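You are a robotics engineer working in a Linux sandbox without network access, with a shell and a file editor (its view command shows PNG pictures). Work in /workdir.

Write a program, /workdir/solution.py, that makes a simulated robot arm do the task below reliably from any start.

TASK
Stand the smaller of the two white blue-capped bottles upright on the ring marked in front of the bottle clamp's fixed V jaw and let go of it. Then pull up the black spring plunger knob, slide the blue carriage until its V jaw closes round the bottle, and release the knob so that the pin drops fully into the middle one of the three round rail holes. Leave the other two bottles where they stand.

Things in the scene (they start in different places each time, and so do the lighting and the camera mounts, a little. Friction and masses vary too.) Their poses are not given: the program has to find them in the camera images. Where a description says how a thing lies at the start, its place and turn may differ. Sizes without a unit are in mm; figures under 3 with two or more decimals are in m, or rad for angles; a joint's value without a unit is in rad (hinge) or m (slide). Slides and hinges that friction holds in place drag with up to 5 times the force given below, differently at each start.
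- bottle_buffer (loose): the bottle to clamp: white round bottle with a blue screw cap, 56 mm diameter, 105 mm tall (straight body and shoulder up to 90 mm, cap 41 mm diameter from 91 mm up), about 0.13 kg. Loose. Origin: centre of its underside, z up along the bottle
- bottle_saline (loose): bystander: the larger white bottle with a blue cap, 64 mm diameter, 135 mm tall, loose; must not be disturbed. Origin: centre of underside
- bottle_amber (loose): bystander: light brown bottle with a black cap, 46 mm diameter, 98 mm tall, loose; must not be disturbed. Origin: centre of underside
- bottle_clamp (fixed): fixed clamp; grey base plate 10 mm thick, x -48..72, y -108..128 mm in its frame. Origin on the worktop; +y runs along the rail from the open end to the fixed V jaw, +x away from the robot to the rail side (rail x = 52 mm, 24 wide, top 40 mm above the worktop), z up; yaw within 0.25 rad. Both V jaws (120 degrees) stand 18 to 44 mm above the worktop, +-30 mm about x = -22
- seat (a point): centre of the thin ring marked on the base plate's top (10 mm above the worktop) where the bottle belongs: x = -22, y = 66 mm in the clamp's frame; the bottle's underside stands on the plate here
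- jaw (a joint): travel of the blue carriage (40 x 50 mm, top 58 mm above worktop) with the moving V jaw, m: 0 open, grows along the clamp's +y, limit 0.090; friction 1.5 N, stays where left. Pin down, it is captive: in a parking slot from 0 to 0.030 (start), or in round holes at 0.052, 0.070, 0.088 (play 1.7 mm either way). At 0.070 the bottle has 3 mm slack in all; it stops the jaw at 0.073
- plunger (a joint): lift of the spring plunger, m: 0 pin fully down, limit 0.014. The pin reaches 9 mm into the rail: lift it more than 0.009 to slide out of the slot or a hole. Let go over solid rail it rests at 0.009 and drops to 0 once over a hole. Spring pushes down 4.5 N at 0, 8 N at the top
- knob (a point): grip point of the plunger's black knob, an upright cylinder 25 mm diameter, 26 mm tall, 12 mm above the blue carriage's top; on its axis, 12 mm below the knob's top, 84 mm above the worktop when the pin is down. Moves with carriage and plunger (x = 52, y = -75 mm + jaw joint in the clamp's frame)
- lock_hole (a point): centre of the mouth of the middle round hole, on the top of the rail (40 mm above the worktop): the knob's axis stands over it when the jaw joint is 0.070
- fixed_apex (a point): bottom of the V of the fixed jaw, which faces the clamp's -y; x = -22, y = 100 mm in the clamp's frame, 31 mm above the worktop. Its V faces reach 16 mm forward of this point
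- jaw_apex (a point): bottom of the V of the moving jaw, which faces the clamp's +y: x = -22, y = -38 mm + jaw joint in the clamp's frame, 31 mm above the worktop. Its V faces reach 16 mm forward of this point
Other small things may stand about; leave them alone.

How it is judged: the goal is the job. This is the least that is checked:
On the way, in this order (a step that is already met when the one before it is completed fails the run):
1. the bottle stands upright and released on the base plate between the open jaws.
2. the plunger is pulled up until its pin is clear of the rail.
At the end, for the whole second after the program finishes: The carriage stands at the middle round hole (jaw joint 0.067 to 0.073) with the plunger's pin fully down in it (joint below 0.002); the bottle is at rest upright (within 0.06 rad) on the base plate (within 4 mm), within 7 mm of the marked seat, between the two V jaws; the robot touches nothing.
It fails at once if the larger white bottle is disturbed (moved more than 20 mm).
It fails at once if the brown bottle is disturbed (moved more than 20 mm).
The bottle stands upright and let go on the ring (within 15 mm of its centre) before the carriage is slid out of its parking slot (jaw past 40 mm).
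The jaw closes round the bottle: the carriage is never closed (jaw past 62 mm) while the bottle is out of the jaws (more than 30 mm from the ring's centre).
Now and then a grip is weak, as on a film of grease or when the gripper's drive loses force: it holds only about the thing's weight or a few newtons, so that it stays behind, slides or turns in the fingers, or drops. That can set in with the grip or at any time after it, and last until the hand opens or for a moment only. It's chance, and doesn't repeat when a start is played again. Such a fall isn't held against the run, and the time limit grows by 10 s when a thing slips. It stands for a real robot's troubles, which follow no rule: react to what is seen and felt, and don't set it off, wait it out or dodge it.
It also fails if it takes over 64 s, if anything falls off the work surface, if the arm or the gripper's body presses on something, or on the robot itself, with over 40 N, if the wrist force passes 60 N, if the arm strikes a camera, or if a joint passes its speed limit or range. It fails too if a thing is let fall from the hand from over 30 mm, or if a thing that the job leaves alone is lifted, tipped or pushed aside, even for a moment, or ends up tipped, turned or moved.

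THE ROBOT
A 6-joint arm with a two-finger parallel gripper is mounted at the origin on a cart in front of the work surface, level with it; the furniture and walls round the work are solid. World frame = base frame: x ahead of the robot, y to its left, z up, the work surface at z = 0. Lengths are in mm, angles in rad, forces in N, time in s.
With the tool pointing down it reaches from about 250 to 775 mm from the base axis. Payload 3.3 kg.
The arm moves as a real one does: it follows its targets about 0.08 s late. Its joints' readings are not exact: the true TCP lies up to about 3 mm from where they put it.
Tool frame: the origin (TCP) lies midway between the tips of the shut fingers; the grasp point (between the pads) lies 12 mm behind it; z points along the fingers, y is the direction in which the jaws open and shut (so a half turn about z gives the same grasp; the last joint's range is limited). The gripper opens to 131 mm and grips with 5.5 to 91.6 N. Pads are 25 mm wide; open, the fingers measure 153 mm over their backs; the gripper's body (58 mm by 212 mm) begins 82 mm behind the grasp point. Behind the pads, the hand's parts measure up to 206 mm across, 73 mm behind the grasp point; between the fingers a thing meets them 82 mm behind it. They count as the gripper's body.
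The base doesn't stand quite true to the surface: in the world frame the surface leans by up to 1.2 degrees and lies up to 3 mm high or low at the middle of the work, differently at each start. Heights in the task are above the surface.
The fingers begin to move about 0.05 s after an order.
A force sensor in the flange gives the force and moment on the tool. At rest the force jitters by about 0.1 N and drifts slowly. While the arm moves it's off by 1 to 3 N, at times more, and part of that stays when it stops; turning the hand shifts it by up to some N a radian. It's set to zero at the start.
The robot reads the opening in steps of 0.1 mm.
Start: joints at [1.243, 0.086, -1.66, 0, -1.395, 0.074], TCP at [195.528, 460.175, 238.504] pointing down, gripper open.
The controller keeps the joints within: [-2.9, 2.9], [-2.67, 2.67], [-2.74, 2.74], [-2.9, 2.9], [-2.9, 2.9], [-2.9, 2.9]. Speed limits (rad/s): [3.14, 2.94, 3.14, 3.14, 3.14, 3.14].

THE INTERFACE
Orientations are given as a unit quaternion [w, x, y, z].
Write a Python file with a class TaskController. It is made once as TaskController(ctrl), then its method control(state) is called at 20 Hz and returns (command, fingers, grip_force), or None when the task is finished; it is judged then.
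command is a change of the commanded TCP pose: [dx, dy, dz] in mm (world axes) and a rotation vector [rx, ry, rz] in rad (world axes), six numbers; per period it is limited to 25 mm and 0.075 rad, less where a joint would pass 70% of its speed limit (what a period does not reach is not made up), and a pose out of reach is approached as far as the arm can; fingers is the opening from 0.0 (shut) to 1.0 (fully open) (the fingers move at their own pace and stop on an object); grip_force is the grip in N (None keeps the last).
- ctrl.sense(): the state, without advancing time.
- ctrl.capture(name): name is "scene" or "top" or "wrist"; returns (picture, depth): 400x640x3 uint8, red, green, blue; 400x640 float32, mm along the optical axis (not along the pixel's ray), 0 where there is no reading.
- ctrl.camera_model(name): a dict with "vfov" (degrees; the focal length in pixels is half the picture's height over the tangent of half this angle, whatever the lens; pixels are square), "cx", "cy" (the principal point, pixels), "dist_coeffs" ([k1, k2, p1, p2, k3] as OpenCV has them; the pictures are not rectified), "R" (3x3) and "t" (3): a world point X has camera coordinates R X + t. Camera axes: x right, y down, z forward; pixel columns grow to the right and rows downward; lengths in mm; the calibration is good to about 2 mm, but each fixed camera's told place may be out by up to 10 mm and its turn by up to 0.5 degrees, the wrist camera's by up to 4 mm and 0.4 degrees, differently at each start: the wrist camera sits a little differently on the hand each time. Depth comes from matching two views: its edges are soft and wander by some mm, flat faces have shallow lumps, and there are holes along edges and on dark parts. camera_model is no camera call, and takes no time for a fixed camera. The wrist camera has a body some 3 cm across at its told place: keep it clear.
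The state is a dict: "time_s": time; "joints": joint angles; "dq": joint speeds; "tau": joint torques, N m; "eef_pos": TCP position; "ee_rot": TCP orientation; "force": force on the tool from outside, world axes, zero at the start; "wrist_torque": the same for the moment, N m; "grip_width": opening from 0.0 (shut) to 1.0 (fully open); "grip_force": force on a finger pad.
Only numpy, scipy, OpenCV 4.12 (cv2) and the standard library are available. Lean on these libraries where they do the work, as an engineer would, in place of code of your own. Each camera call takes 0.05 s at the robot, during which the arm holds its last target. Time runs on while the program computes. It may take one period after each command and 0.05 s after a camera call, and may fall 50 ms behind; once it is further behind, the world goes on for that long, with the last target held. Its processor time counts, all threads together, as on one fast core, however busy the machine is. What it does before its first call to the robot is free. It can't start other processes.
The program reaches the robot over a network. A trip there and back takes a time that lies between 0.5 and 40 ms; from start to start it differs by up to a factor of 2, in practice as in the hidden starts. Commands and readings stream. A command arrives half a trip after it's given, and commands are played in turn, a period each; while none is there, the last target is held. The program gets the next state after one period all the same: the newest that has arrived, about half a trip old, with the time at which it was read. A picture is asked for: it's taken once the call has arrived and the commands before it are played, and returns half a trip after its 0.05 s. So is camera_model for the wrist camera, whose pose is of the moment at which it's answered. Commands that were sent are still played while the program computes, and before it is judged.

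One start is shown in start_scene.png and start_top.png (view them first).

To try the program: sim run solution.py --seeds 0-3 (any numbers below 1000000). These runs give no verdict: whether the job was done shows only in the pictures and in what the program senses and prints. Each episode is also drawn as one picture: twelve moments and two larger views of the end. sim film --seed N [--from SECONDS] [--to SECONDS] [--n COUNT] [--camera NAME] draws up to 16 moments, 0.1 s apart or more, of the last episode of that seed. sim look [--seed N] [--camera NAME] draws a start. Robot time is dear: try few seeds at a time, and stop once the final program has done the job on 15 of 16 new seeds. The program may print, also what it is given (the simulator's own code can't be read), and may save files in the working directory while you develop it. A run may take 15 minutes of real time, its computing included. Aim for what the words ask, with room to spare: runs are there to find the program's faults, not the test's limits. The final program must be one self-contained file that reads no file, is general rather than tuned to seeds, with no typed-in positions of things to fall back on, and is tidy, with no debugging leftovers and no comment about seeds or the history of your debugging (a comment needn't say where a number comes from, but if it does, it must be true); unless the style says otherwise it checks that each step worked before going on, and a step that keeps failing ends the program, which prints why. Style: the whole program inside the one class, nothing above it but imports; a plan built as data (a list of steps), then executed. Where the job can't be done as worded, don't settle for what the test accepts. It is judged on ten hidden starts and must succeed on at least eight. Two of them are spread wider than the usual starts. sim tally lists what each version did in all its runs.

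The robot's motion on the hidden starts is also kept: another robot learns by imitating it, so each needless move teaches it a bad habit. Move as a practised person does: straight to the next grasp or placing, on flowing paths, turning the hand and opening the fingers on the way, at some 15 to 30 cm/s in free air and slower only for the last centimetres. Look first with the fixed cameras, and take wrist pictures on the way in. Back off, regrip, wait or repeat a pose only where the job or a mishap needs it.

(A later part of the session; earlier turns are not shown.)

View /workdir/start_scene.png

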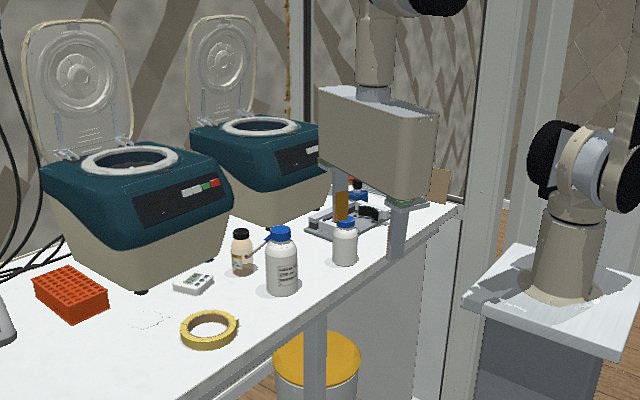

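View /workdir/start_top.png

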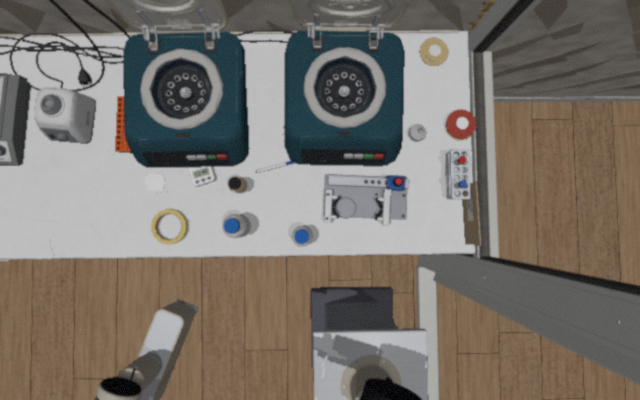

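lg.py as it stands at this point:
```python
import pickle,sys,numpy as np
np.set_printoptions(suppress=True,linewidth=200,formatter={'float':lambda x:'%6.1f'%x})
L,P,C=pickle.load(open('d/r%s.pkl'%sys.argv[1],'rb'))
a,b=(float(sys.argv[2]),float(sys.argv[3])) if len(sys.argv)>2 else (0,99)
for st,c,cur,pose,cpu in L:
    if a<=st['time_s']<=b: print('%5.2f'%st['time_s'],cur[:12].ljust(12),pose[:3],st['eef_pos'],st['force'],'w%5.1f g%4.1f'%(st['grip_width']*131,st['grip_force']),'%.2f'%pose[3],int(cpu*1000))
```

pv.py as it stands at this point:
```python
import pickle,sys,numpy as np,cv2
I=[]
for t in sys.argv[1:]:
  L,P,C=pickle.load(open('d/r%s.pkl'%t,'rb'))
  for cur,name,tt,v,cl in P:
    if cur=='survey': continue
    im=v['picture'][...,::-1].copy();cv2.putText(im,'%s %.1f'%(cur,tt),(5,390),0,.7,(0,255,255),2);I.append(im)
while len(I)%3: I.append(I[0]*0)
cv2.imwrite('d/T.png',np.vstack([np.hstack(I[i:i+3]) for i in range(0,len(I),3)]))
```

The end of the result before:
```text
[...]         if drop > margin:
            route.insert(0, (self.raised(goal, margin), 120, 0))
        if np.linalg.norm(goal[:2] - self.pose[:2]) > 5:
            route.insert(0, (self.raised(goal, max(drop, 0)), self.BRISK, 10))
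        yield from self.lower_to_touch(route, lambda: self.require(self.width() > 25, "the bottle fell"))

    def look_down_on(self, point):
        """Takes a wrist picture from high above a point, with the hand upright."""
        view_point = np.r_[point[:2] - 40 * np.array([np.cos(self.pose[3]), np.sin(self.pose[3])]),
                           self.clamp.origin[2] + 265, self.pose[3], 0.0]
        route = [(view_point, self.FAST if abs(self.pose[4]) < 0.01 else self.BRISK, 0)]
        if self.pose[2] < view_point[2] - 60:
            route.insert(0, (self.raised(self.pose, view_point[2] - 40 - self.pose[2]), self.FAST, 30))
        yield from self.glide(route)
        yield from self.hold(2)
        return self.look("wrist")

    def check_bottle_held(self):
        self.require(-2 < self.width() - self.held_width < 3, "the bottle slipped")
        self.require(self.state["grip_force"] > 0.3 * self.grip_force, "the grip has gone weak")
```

```bash
cd /workdir; python3 lg.py 416_369 2.6 6.8 | cut -c1-120;python3 lg.py 426_310 18.1 19.4 | cut -c1-120; python3 lg.py 554_360 5.1 6.6 | cut -c1-120; cp pics/$(ls -t pics | grep _31.png | head -1) d/G.png; python3 pv.py 554_360
```

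View /workdir/d/T.png

```text
 2.61 grasp bottle [ 423.2  372.5   48.7] [ 422.8  371.7   51.5] [   1.1   -0.2   -1.0] w 82.0 g 0.0 0.05 0
 2.66 grasp bottle [ 423.2  372.5   48.7] [ 422.5  371.4   48.6] [   0.8   -0.0   -1.3] w 82.0 g 0.0 0.05 0
 2.71 grasp bottle [ 423.2  372.5   48.7] [ 422.6  371.5   47.8] [   1.1    0.1   -0.5] w 79.4 g 0.0 0.05 0
 2.76 grasp bottle [ 423.2  372.5   48.7] [ 422.8  371.6   47.8] [   1.0   -0.3    0.1] w 71.0 g 0.0 0.05 0
 2.81 grasp bottle [ 423.2  372.5   48.7] [ 422.8  371.5   47.8] [   1.3   -0.3    0.2] w 60.4 g 0.0 0.05 0
 2.86 carry bottle [ 423.2  372.5   50.0] [ 422.9  371.5   47.8] [   1.5    0.1    1.4] w 54.6 g14.0 0.05 13
 2.91 carry bottle [ 423.1  372.5   52.8] [ 422.9  371.6   47.8] [   0.8    0.1    1.4] w 54.6 g14.0 0.05 0
 2.96 carry bottle [ 423.1  372.6   57.7] [ 422.9  371.5   47.8] [   1.2   -0.1    0.7] w 54.6 g14.0 0.05 0
 3.01 carry bottle [ 423.0  372.6   64.7] [ 422.9  371.6   48.3] [   1.9    1.3   -0.9] w 54.5 g14.0 0.05 0
 3.06 carry bottle [ 422.9  372.7   73.7] [ 422.3  371.0   50.7] [   1.4    0.8   -1.8] w 54.5 g14.0 0.05 0
 3.11 carry bottle [ 422.7  372.8   84.6] [ 421.7  370.3   55.9] [   1.0   -0.0   -2.6] w 54.2 g14.0 0.05 0
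 3.16 let go of bo [ 422.7  372.9   89.0] [ 422.0  370.4   64.2] [  -0.2    0.2    2.8] w 52.6 g13.3 0.05 0
 3.21 let go of bo [ 422.7  372.9   90.8] [ 423.3  371.5   75.4] [   1.5   -1.4   10.2] w 39.6 g18.6 0.05 0
 3.26 let go of bo [ 422.7  372.9   90.8] [ 425.0  373.2   85.6] [   1.5    1.1    4.3] w 39.1 g13.8 0.05 0
 3.31 let go of bo [ 422.7  372.9   90.8] [ 426.3  374.5   91.8] [   1.2    1.5    4.1] w 38.0 g14.0 0.05 0
 3.36 let go of bo [ 422.7  372.9   90.8] [ 426.5  374.7   93.8] [   0.9    0.1    1.9] w 37.6 g14.0 0.05 0
 3.41 let go of bo [ 422.7  372.9   90.8] [ 426.4  374.6   94.0] [   2.1    0.4    3.7] w 37.5 g14.1 0.05 0
 3.46 let go of bo [ 422.7  372.9   90.8] [ 425.7  374.2   93.4] [   2.3    1.1    3.9] w 37.6 g14.1 0.05 14
 3.58 let go of bo [ 422.7  372.9   90.8] [ 422.2  372.2   90.4] [   1.4    1.4    3.2] w 38.3 g14.1 0.05 0
 3.62 let go of bo [ 422.7  372.9   90.8] [ 421.4  371.9   89.7] [   1.4    0.3   -0.4] w 41.0 g 0.0 0.05 0
 3.67 let go of bo [ 422.7  372.9   90.8] [ 421.0  371.8   89.4] [   1.0    0.4    0.1] w 49.5 g 0.0 0.05 0
 3.73 let go of bo [ 422.7  372.9   90.8] [ 420.8  371.9   89.4] [   0.7    0.3    0.1] w 60.0 g 0.0 0.05 0
 3.77 find bottle  [ 422.7  372.9   90.8] [ 420.7  372.0   89.4] [   1.0    0.2    0.0] w 70.6 g 0.0 0.05 0
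 3.83 find bottle  [ 422.7  372.9   90.8] [ 420.7  372.0   89.4] [   1.1    0.1   -0.0] w 75.4 g 0.0 0.05 0
 3.88 find bottle  [ 422.7  372.9   90.8] [ 420.7  372.0   89.4] [   1.2    0.1   -0.1] w 77.1 g 0.0 0.05 0
 3.92 find bottle  [ 422.7  372.9   90.8] [ 420.8  372.2   89.6] [   0.8   -0.1   -0.1] w 77.6 g 0.0 0.05 0
 3.98 regrip bottl [ 422.7  372.9   90.8] [ 421.3  372.9   90.2] [   1.0    0.4   -0.4] w 77.9 g 0.0 0.05 17
 4.09 regrip bottl [ 422.6  372.9   89.5] [ 423.0  374.8   92.1] [   1.2    0.0   -0.2] w 78.0 g 0.0 0.05 0
 4.14 regrip bottl [ 422.6  372.9   87.3] [ 423.3  375.1   92.5] [   1.1    0.2    0.3] w 79.8 g 0.0 0.05 0
 4.19 regrip bottl [ 422.5  373.0   82.9] [ 423.3  375.1   92.3] [   1.0    0.3    0.1] w 81.3 g 0.0 0.05 0
 4.24 regrip bottl [ 422.3  373.1   76.8] [ 423.1  374.9   91.4] [   0.4    0.3    1.1] w 81.8 g 0.0 0.05 0
 4.29 regrip bottl [ 422.2  373.2   69.8] [ 423.7  375.6   89.5] [   1.1    0.0    2.2] w 81.9 g 0.0 0.05 0
 4.34 regrip bottl [ 422.0  373.3   62.8] [ 424.6  376.5   85.2] [   1.9    1.1    1.8] w 81.9 g 0.0 0.05 0
 4.39 regrip bottl [ 421.9  373.4   56.7] [ 424.4  376.4   78.3] [   0.5    1.7    2.9] w 82.0 g 0.0 0.05 0
 4.44 regrip bottl [ 421.8  373.5   52.3] [ 423.1  375.1   70.0] [   2.1   -0.2    1.5] w 82.0 g 0.0 0.05 0
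 4.49 regrip bottl [ 421.7  373.5   50.1] [ 421.4  373.5   61.8] [   2.3   -1.3    0.3] w 82.0 g 0.0 0.05 0
 4.54 regrip bottl [ 421.7  373.5   48.8] [ 420.0  372.1   55.0] [   1.6   -0.2   -1.7] w 82.0 g 0.0 0.05 0
 4.59 regrip bottl [ 421.7  373.5   48.8] [ 419.3  371.4   50.4] [   1.5   -0.2   -1.7] w 82.0 g 0.0 0.05 0
 4.64 regrip bottl [ 421.7  373.5   48.8] [ 419.4  371.5   48.1] [   1.7    0.9    0.0] w 82.0 g 0.0 0.05 0
 4.69 regrip bottl [ 421.7  373.5   48.8] [ 419.6  371.7   47.2] [   1.2    0.5   -0.1] w 79.4 g 0.0 0.05 0
 4.74 regrip bottl [ 421.7  373.5   48.8] [ 419.6  371.7   47.2] [   1.2    0.3    0.8] w 71.0 g 0.0 0.05 0
 4.79 regrip bottl [ 421.7  373.5   48.8] [ 419.6  371.7   47.1] [   1.0    0.4    0.2] w 60.4 g 0.0 0.05 0
 4.84 carry bottle [ 421.7  373.5   50.1] [ 419.7  371.8   47.2] [   1.5   -0.1    1.0] w 54.6 g14.0 0.05 15
 4.89 carry bottle [ 421.6  373.5   52.8] [ 419.7  371.7   47.1] [   0.7   -0.0    0.9] w 54.6 g14.0 0.05 0
 4.94 carry bottle [ 421.6  373.6   57.8] [ 419.9  372.0   47.3] [   0.7   -0.2   -1.5] w 54.6 g14.0 0.05 0
 4.99 carry bottle [ 421.5  373.7   64.8] [ 420.7  372.9   48.5] [   1.7    1.5   -2.1] w 54.6 g14.0 0.05 0
 5.04 carry bottle [ 421.4  373.7   73.8] [ 421.1  373.1   51.5] [   1.9    1.1   -3.0] w 54.6 g14.0 0.05 0
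 5.09 carry bottle [ 421.2  373.8   84.7] [ 421.0  373.0   57.1] [   2.0    1.1   -3.8] w 54.6 g14.0 0.05 0
 5.14 carry bottle [ 421.1  374.0   97.5] [ 421.1  373.1   65.2] [   1.1    0.7   -3.7] w 54.6 g14.0 0.05 0
 5.19 let go of bo [ 421.0  374.0  102.6] [ 421.6  373.4   75.3] [   0.5    1.3   -1.3] w 55.6 g 0.0 0.05 0
 5.24 let go of bo [ 421.0  374.0  104.6] [ 422.0  373.8   87.0] [   0.1   -0.0   -0.2] w 53.7 g 0.0 0.05 0
 5.29 let go of bo [ 421.0  374.0  105.5] [ 423.0  374.7   98.2] [   1.2    0.5    1.7] w 45.5 g 0.0 0.05 0
 5.34 let go of bo [ 421.0  374.0  105.5] [ 424.1  375.9  105.5] [   1.0    0.3    2.5] w 35.1 g 0.0 0.05 0
 5.39 let go of bo [ 421.0  374.0  105.5] [ 424.3  376.0  108.3] [   2.1    0.3    1.1] w 23.9 g 0.0 0.05 0
 5.44 let go of bo [ 421.0  374.0  105.5] [ 424.0  375.7  108.8] [   1.6    0.4    0.3] w 12.3 g 0.0 0.05 0
 5.49 let go of bo [ 421.0  374.0  105.5] [ 423.4  375.1  108.1] [   2.0    0.8   -0.3] w  4.3 g 0.0 0.05 0
 5.54 let go of bo [ 421.0  374.0  105.5] [ 422.1  373.8  106.6] [   1.8    0.4   -0.6] w  1.5 g 0.0 0.05 0
 5.59 let go of bo [ 421.0  374.0  105.5] [ 420.8  372.4  105.1] [   0.7    0.2   -0.3] w  0.5 g 0.0 0.05 0
 5.64 let go of bo [ 421.0  374.0  105.5] [ 419.9  371.5  104.1] [   1.3   -0.4   -0.6] w  3.1 g 0.0 0.05 0
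 5.69 let go of bo [ 421.0  374.0  105.5] [ 419.6  371.6  103.9] [   1.6    0.4    0.8] w 11.6 g 0.0 0.05 0
 5.74 let go of bo [ 421.0  374.0  105.5] [ 419.4  371.8  103.9] [   1.4    0.1    0.2] w 22.0 g 0.0 0.05 0
 5.79 let go of bo [ 421.0  374.0  105.5] [ 419.2  372.1  103.9] [   1.2    0.1   -0.0] w 33.3 g 0.0 0.05 0
 5.84 let go of bo [ 421.0  374.0  105.5] [ 419.2  372.6  104.2] [   0.5   -0.4    0.1] w 44.9 g 0.0 0.05 0
 5.89 let go of bo [ 421.0  374.0  105.5] [ 419.8  373.4  105.0] [   0.6    0.3    0.1] w 56.5 g 0.0 0.05 0
 5.94 find bottle  [ 421.0  374.0  105.5] [ 420.6  374.5  105.9] [   1.3    0.9    0.5] w 68.2 g 0.0 0.05 0
 5.99 find bottle  [ 421.0  374.0  105.5] [ 421.3  375.2  106.5] [   1.3    0.3    0.6] w 74.6 g 0.0 0.05 0
 6.04 find bottle  [ 421.0  374.0  105.5] [ 421.5  375.6  106.5] [   1.4    0.4    0.3] w 76.8 g 0.0 0.05 0
 6.09 find bottle  [ 421.0  374.0  105.5] [ 421.4  375.6  106.2] [   0.9   -0.2    0.1] w 77.6 g 0.0 0.05 0
 6.14 grasp bottle [ 421.0  374.0  106.8] [ 421.4  375.5  106.1] [   1.0    0.2    0.1] w 77.9 g 0.0 0.05 20
 6.26 grasp bottle [ 420.9  374.1  109.4] [ 421.4  375.5  106.1] [   1.2    0.3    0.1] w 78.0 g 0.0 0.05 0
 6.31 grasp bottle [ 420.9  374.1  114.3] [ 421.4  375.6  106.1] [   1.0    0.2    0.0] w 79.8 g 0.0 0.05 0
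 6.36 grasp bottle [ 420.8  374.2  121.2] [ 421.1  375.3  106.1] [   2.2    0.7   -0.1] w 81.3 g 0.0 0.05 0
 6.41 grasp bottle [ 420.7  374.2  130.0] [ 419.7  373.8  106.8] [   1.1    1.1   -2.8] w 81.8 g 0.0 0.05 0
 6.46 grasp bottle [ 420.5  374.3  140.8] [ 418.5  372.5  110.3] [   1.0    0.7   -2.6] w 81.9 g 0.0 0.05 0
 6.51 grasp bottle [ 420.4  374.5  153.5] [ 418.1  372.2  117.6] [   0.2    0.0   -2.1] w 81.9 g 0.0 0.05 0
 6.56 grasp bottle [ 420.2  374.6  166.9] [ 418.6  372.8  127.8] [   1.4    0.5   -1.1] w 82.0 g 0.0 0.05 0
 6.61 grasp bottle [ 420.1  374.7  178.3] [ 419.5  373.7  140.0] [   0.6    1.7   -1.9] w 82.0 g 0.0 0.05 0
 6.66 grasp bottle [ 420.4  374.8  187.8] [ 420.4  374.5  153.5] [   1.3   -1.1   -2.0] w 82.0 g 0.0 0.05 0
 6.71 grasp bottle [ 421.2  375.0  195.3] [ 421.1  375.2  167.0] [   1.5   -0.8   -0.3] w 82.0 g 0.0 0.05 0
 6.76 grasp bottle [ 422.5  375.2  200.7] [ 421.8  375.8  179.1] [   0.9   -1.1    0.5] w 82.0 g 0.0 0.05 0
18.14 grasp bottle [ 430.5  -83.8   56.9] [ 429.1  -84.0   61.5] [   0.3    0.3   -0.5] w 82.0 g 0.0 -0.14 0
18.19 grasp bottle [ 430.5  -83.8   56.9] [ 428.3  -84.2   59.5] [   0.7    0.0   -0.9] w 80.3 g 0.0 -0.14 0
18.24 grasp bottle [ 430.5  -83.8   56.9] [ 428.1  -84.4   58.9] [   0.7   -0.2   -0.2] w 72.6 g 0.0 -0.14 0
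18.29 grasp bottle [ 430.5  -83.8   56.9] [ 428.4  -84.6   58.9] [   1.3   -0.0    0.1] w 62.2 g 0.0 -0.14 0
18.34 carry bottle [ 430.5  -83.8   58.2] [ 428.5  -84.8   58.9] [   0.9   -0.5    1.8] w 55.0 g14.0 -0.14 6
18.39 carry bottle [ 430.5  -83.8   60.8] [ 428.6  -84.9   58.9] [   0.9    0.3    1.4] w 55.0 g14.0 -0.14 0
18.44 carry bottle [ 430.6  -83.8   65.5] [ 428.6  -84.9   58.9] [   0.9    0.3    1.4] w 55.0 g14.0 -0.14 0
18.49 carry bottle [ 430.7  -83.7   72.2] [ 428.6  -84.9   58.9] [   0.9    0.1    1.5] w 55.0 g14.0 -0.14 0
18.54 carry bottle [ 430.8  -83.7   80.8] [ 427.9  -84.8   59.0] [   1.9    0.1   -1.3] w 55.0 g10.9 -0.14 0
18.59 carry bottle [ 430.9  -83.6   91.2] [ 425.8  -84.6   61.3] [   0.8   -0.7   -3.7] w 54.4 g10.2 -0.14 0
18.64 carry bottle [ 431.1  -83.5  103.6] [ 424.8  -84.6   67.1] [   0.5    0.7   -2.3] w 54.1 g10.1 -0.14 0
18.69 let go of bo [ 431.2  -83.5  108.5] [ 425.8  -84.7   76.2] [  -0.2   -0.4    8.9] w 46.2 g10.2 -0.14 0
18.74 let go of bo [ 431.2  -83.5  110.5] [ 427.9  -85.0   87.8] [  -1.0   -0.7   -2.2] w 39.3 g 9.5 -0.14 0
18.79 let go of bo [ 431.2  -83.5  110.5] [ 430.5  -85.3   99.2] [  -0.3   -2.1    4.0] w 38.0 g10.0 -0.14 0
18.84 let go of bo [ 431.2  -83.5  110.5] [ 433.2  -85.5  107.0] [   0.6   -0.4    1.5] w 28.3 g 0.0 -0.14 0
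18.89 let go of bo [ 431.2  -83.5  110.5] [ 434.5  -85.2  110.3] [   1.8    0.4    1.4] w 10.2 g 0.0 -0.14 0
18.94 let go of bo [ 431.2  -83.5  110.5] [ 434.2  -84.6  110.7] [   0.9   -0.0   -0.0] w  3.5 g 0.0 -0.14 0
18.99 let go of bo [ 431.2  -83.5  110.5] [ 433.9  -84.0  110.7] [   1.3   -0.1   -0.2] w  1.3 g 0.0 -0.14 0
19.04 let go of bo [ 431.2  -83.5  110.5] [ 433.3  -83.5  110.4] [   1.0    0.1   -0.5] w  0.5 g 0.0 -0.14 0
19.09 let go of bo [ 431.2  -83.5  110.5] [ 432.4  -83.0  110.1] [   0.9   -0.0   -0.8] w  2.1 g 0.0 -0.14 0
19.14 let go of bo [ 431.2  -83.5  110.5] [ 431.6  -82.7  110.0] [   0.7   -0.1   -0.5] w  9.9 g 0.0 -0.14 0
19.19 let go of bo [ 431.2  -83.5  110.5] [ 431.1  -82.6  110.0] [   0.5   -0.1   -0.3] w 20.3 g 0.0 -0.14 0
19.24 let go of bo [ 431.2  -83.5  110.5] [ 430.8  -82.6  110.3] [   0.7    0.0   -0.2] w 31.5 g 0.0 -0.14 0
19.29 let go of bo [ 431.2  -83.5  110.5] [ 430.8  -82.6  110.4] [   0.8   -0.3   -0.3] w 43.0 g 0.0 -0.14 0
19.34 let go of bo [ 431.2  -83.5  110.5] [ 430.8  -82.5  110.5] [   0.7   -0.2   -0.4] w 54.6 g 0.0 -0.14 0
19.39 let go of bo [ 431.2  -83.5  110.5] [ 430.7  -82.6  110.5] [   1.2   -0.3   -0.2] w 66.3 g 0.0 -0.14 0
 5.12 carry bottle [ 457.9   22.0  115.0] [ 460.9   31.4  122.6] [  -0.5   -3.1   -0.8] w 54.5 g14.0 -0.00 0
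 5.17 carry bottle [ 458.0   22.0  109.7] [ 459.5   26.4  121.4] [  -0.2   -3.9   -0.9] w 54.5 g14.0 -0.00 0
 5.22 set bottle d [ 458.2   22.0  104.3] [ 459.2   23.9  119.1] [  -0.6   -3.7    0.1] w 54.5 g14.0 -0.00 22
 5.34 set bottle d [ 458.7   21.9   99.0] [ 458.5   23.4  110.9] [  -0.5   -2.3   -1.1] w 54.5 g14.0 -0.00 0
 5.39 set bottle d [ 459.4   22.0   93.7] [ 458.2   23.5  107.8] [  -0.3   -1.9    1.5] w 55.5 g 0.0 -0.00 0
 5.44 set bottle d [ 459.5   22.5   88.4] [ 459.3   23.7  103.7] [   0.3   -1.6    1.3] w 56.2 g 0.0 -0.00 0
 5.49 let go of bo [ 459.5   22.7   86.3] [ 459.8   23.9   98.2] [   1.3   -1.6    1.8] w 56.5 g 0.0 -0.00 0
 5.54 let go of bo [ 459.5   22.8   85.4] [ 459.5   23.8   92.0] [   1.3   -1.2    0.0] w 56.6 g 0.0 -0.00 0
 5.59 let go of bo [ 459.5   22.8   85.4] [ 458.1   23.5   86.7] [  -0.4   -1.3   -0.3] w 56.6 g 0.0 -0.00 0
 5.64 let go of bo [ 459.5   22.8   85.4] [ 456.8   23.0   83.7] [  -0.6   -0.6   -0.8] w 56.6 g 0.0 -0.00 0
 5.69 let go of bo [ 459.5   22.8   85.4] [ 456.6   22.6   83.0] [   0.5   -1.4    0.2] w 56.6 g 0.0 -0.00 0
 5.74 let go of bo [ 459.5   22.8   85.4] [ 456.7   22.3   83.1] [   0.2   -1.6    0.5] w 56.6 g 0.0 -0.00 0
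 5.79 let go of bo [ 459.5   22.8   85.4] [ 456.8   22.2   83.1] [   0.1   -1.5    0.2] w 56.6 g 0.0 -0.00 14
 5.92 let go of bo [ 459.5   22.8   85.4] [ 458.3   22.3   83.9] [  -0.7   -1.7    0.2] w 56.6 g 0.0 -0.00 0
 5.97 let go of bo [ 459.5   22.8   85.4] [ 458.9   22.4   84.3] [  -0.3   -1.8    0.1] w 59.4 g 0.0 -0.00 0
 6.02 let go of bo [ 459.5   22.8   85.4] [ 459.3   22.4   84.6] [  -0.0   -1.6    0.0] w 67.7 g 0.0 -0.00 0
 6.07 find bottle  [ 459.5   22.8   85.4] [ 459.5   22.4   84.8] [   0.1   -1.6   -0.1] w 74.4 g 0.0 -0.00 0
 6.12 find bottle  [ 459.5   22.8   85.4] [ 459.6   22.5   84.9] [   0.1   -1.6   -0.5] w 76.8 g 0.0 -0.00 0
 6.17 find bottle  [ 459.5   22.8   85.4] [ 459.8   22.5   85.1] [   0.1   -1.5   -0.1] w 77.5 g 0.0 -0.00 0
 6.22 find bottle  [ 459.5   22.8   85.4] [ 460.1   22.5   85.3] [   0.1   -1.7   -0.0] w 77.9 g 0.0 -0.00 0
 6.27 find bottle  [ 459.5   22.8   86.8] [ 460.2   22.5   85.4] [  -0.2   -1.6   -0.2] w 77.9 g 0.0 -0.00 13
 6.38 find bottle  [ 459.5   22.8   89.3] [ 460.2   22.5   85.3] [  -0.5   -1.5   -0.2] w 78.0 g 0.0 -0.00 0
 6.43 find bottle  [ 459.4   22.7   94.2] [ 460.2   22.6   85.4] [  -0.5   -1.6   -0.5] w 78.0 g 0.0 -0.00 0
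 6.48 find bottle  [ 459.2   22.7  101.0] [ 460.6   22.6   86.0] [   0.5   -1.3   -1.3] w 78.0 g 0.0 -0.00 0
 6.53 find bottle  [ 459.1   22.6  109.7] [ 459.9   22.4   88.0] [   0.1   -0.9   -2.0] w 78.0 g 0.0 -0.00 0
 6.58 find bottle  [ 458.8   22.5  120.4] [ 458.7   22.1   92.6] [  -1.6   -1.9   -2.2] w 78.0 g 0.0 -0.00 0
```

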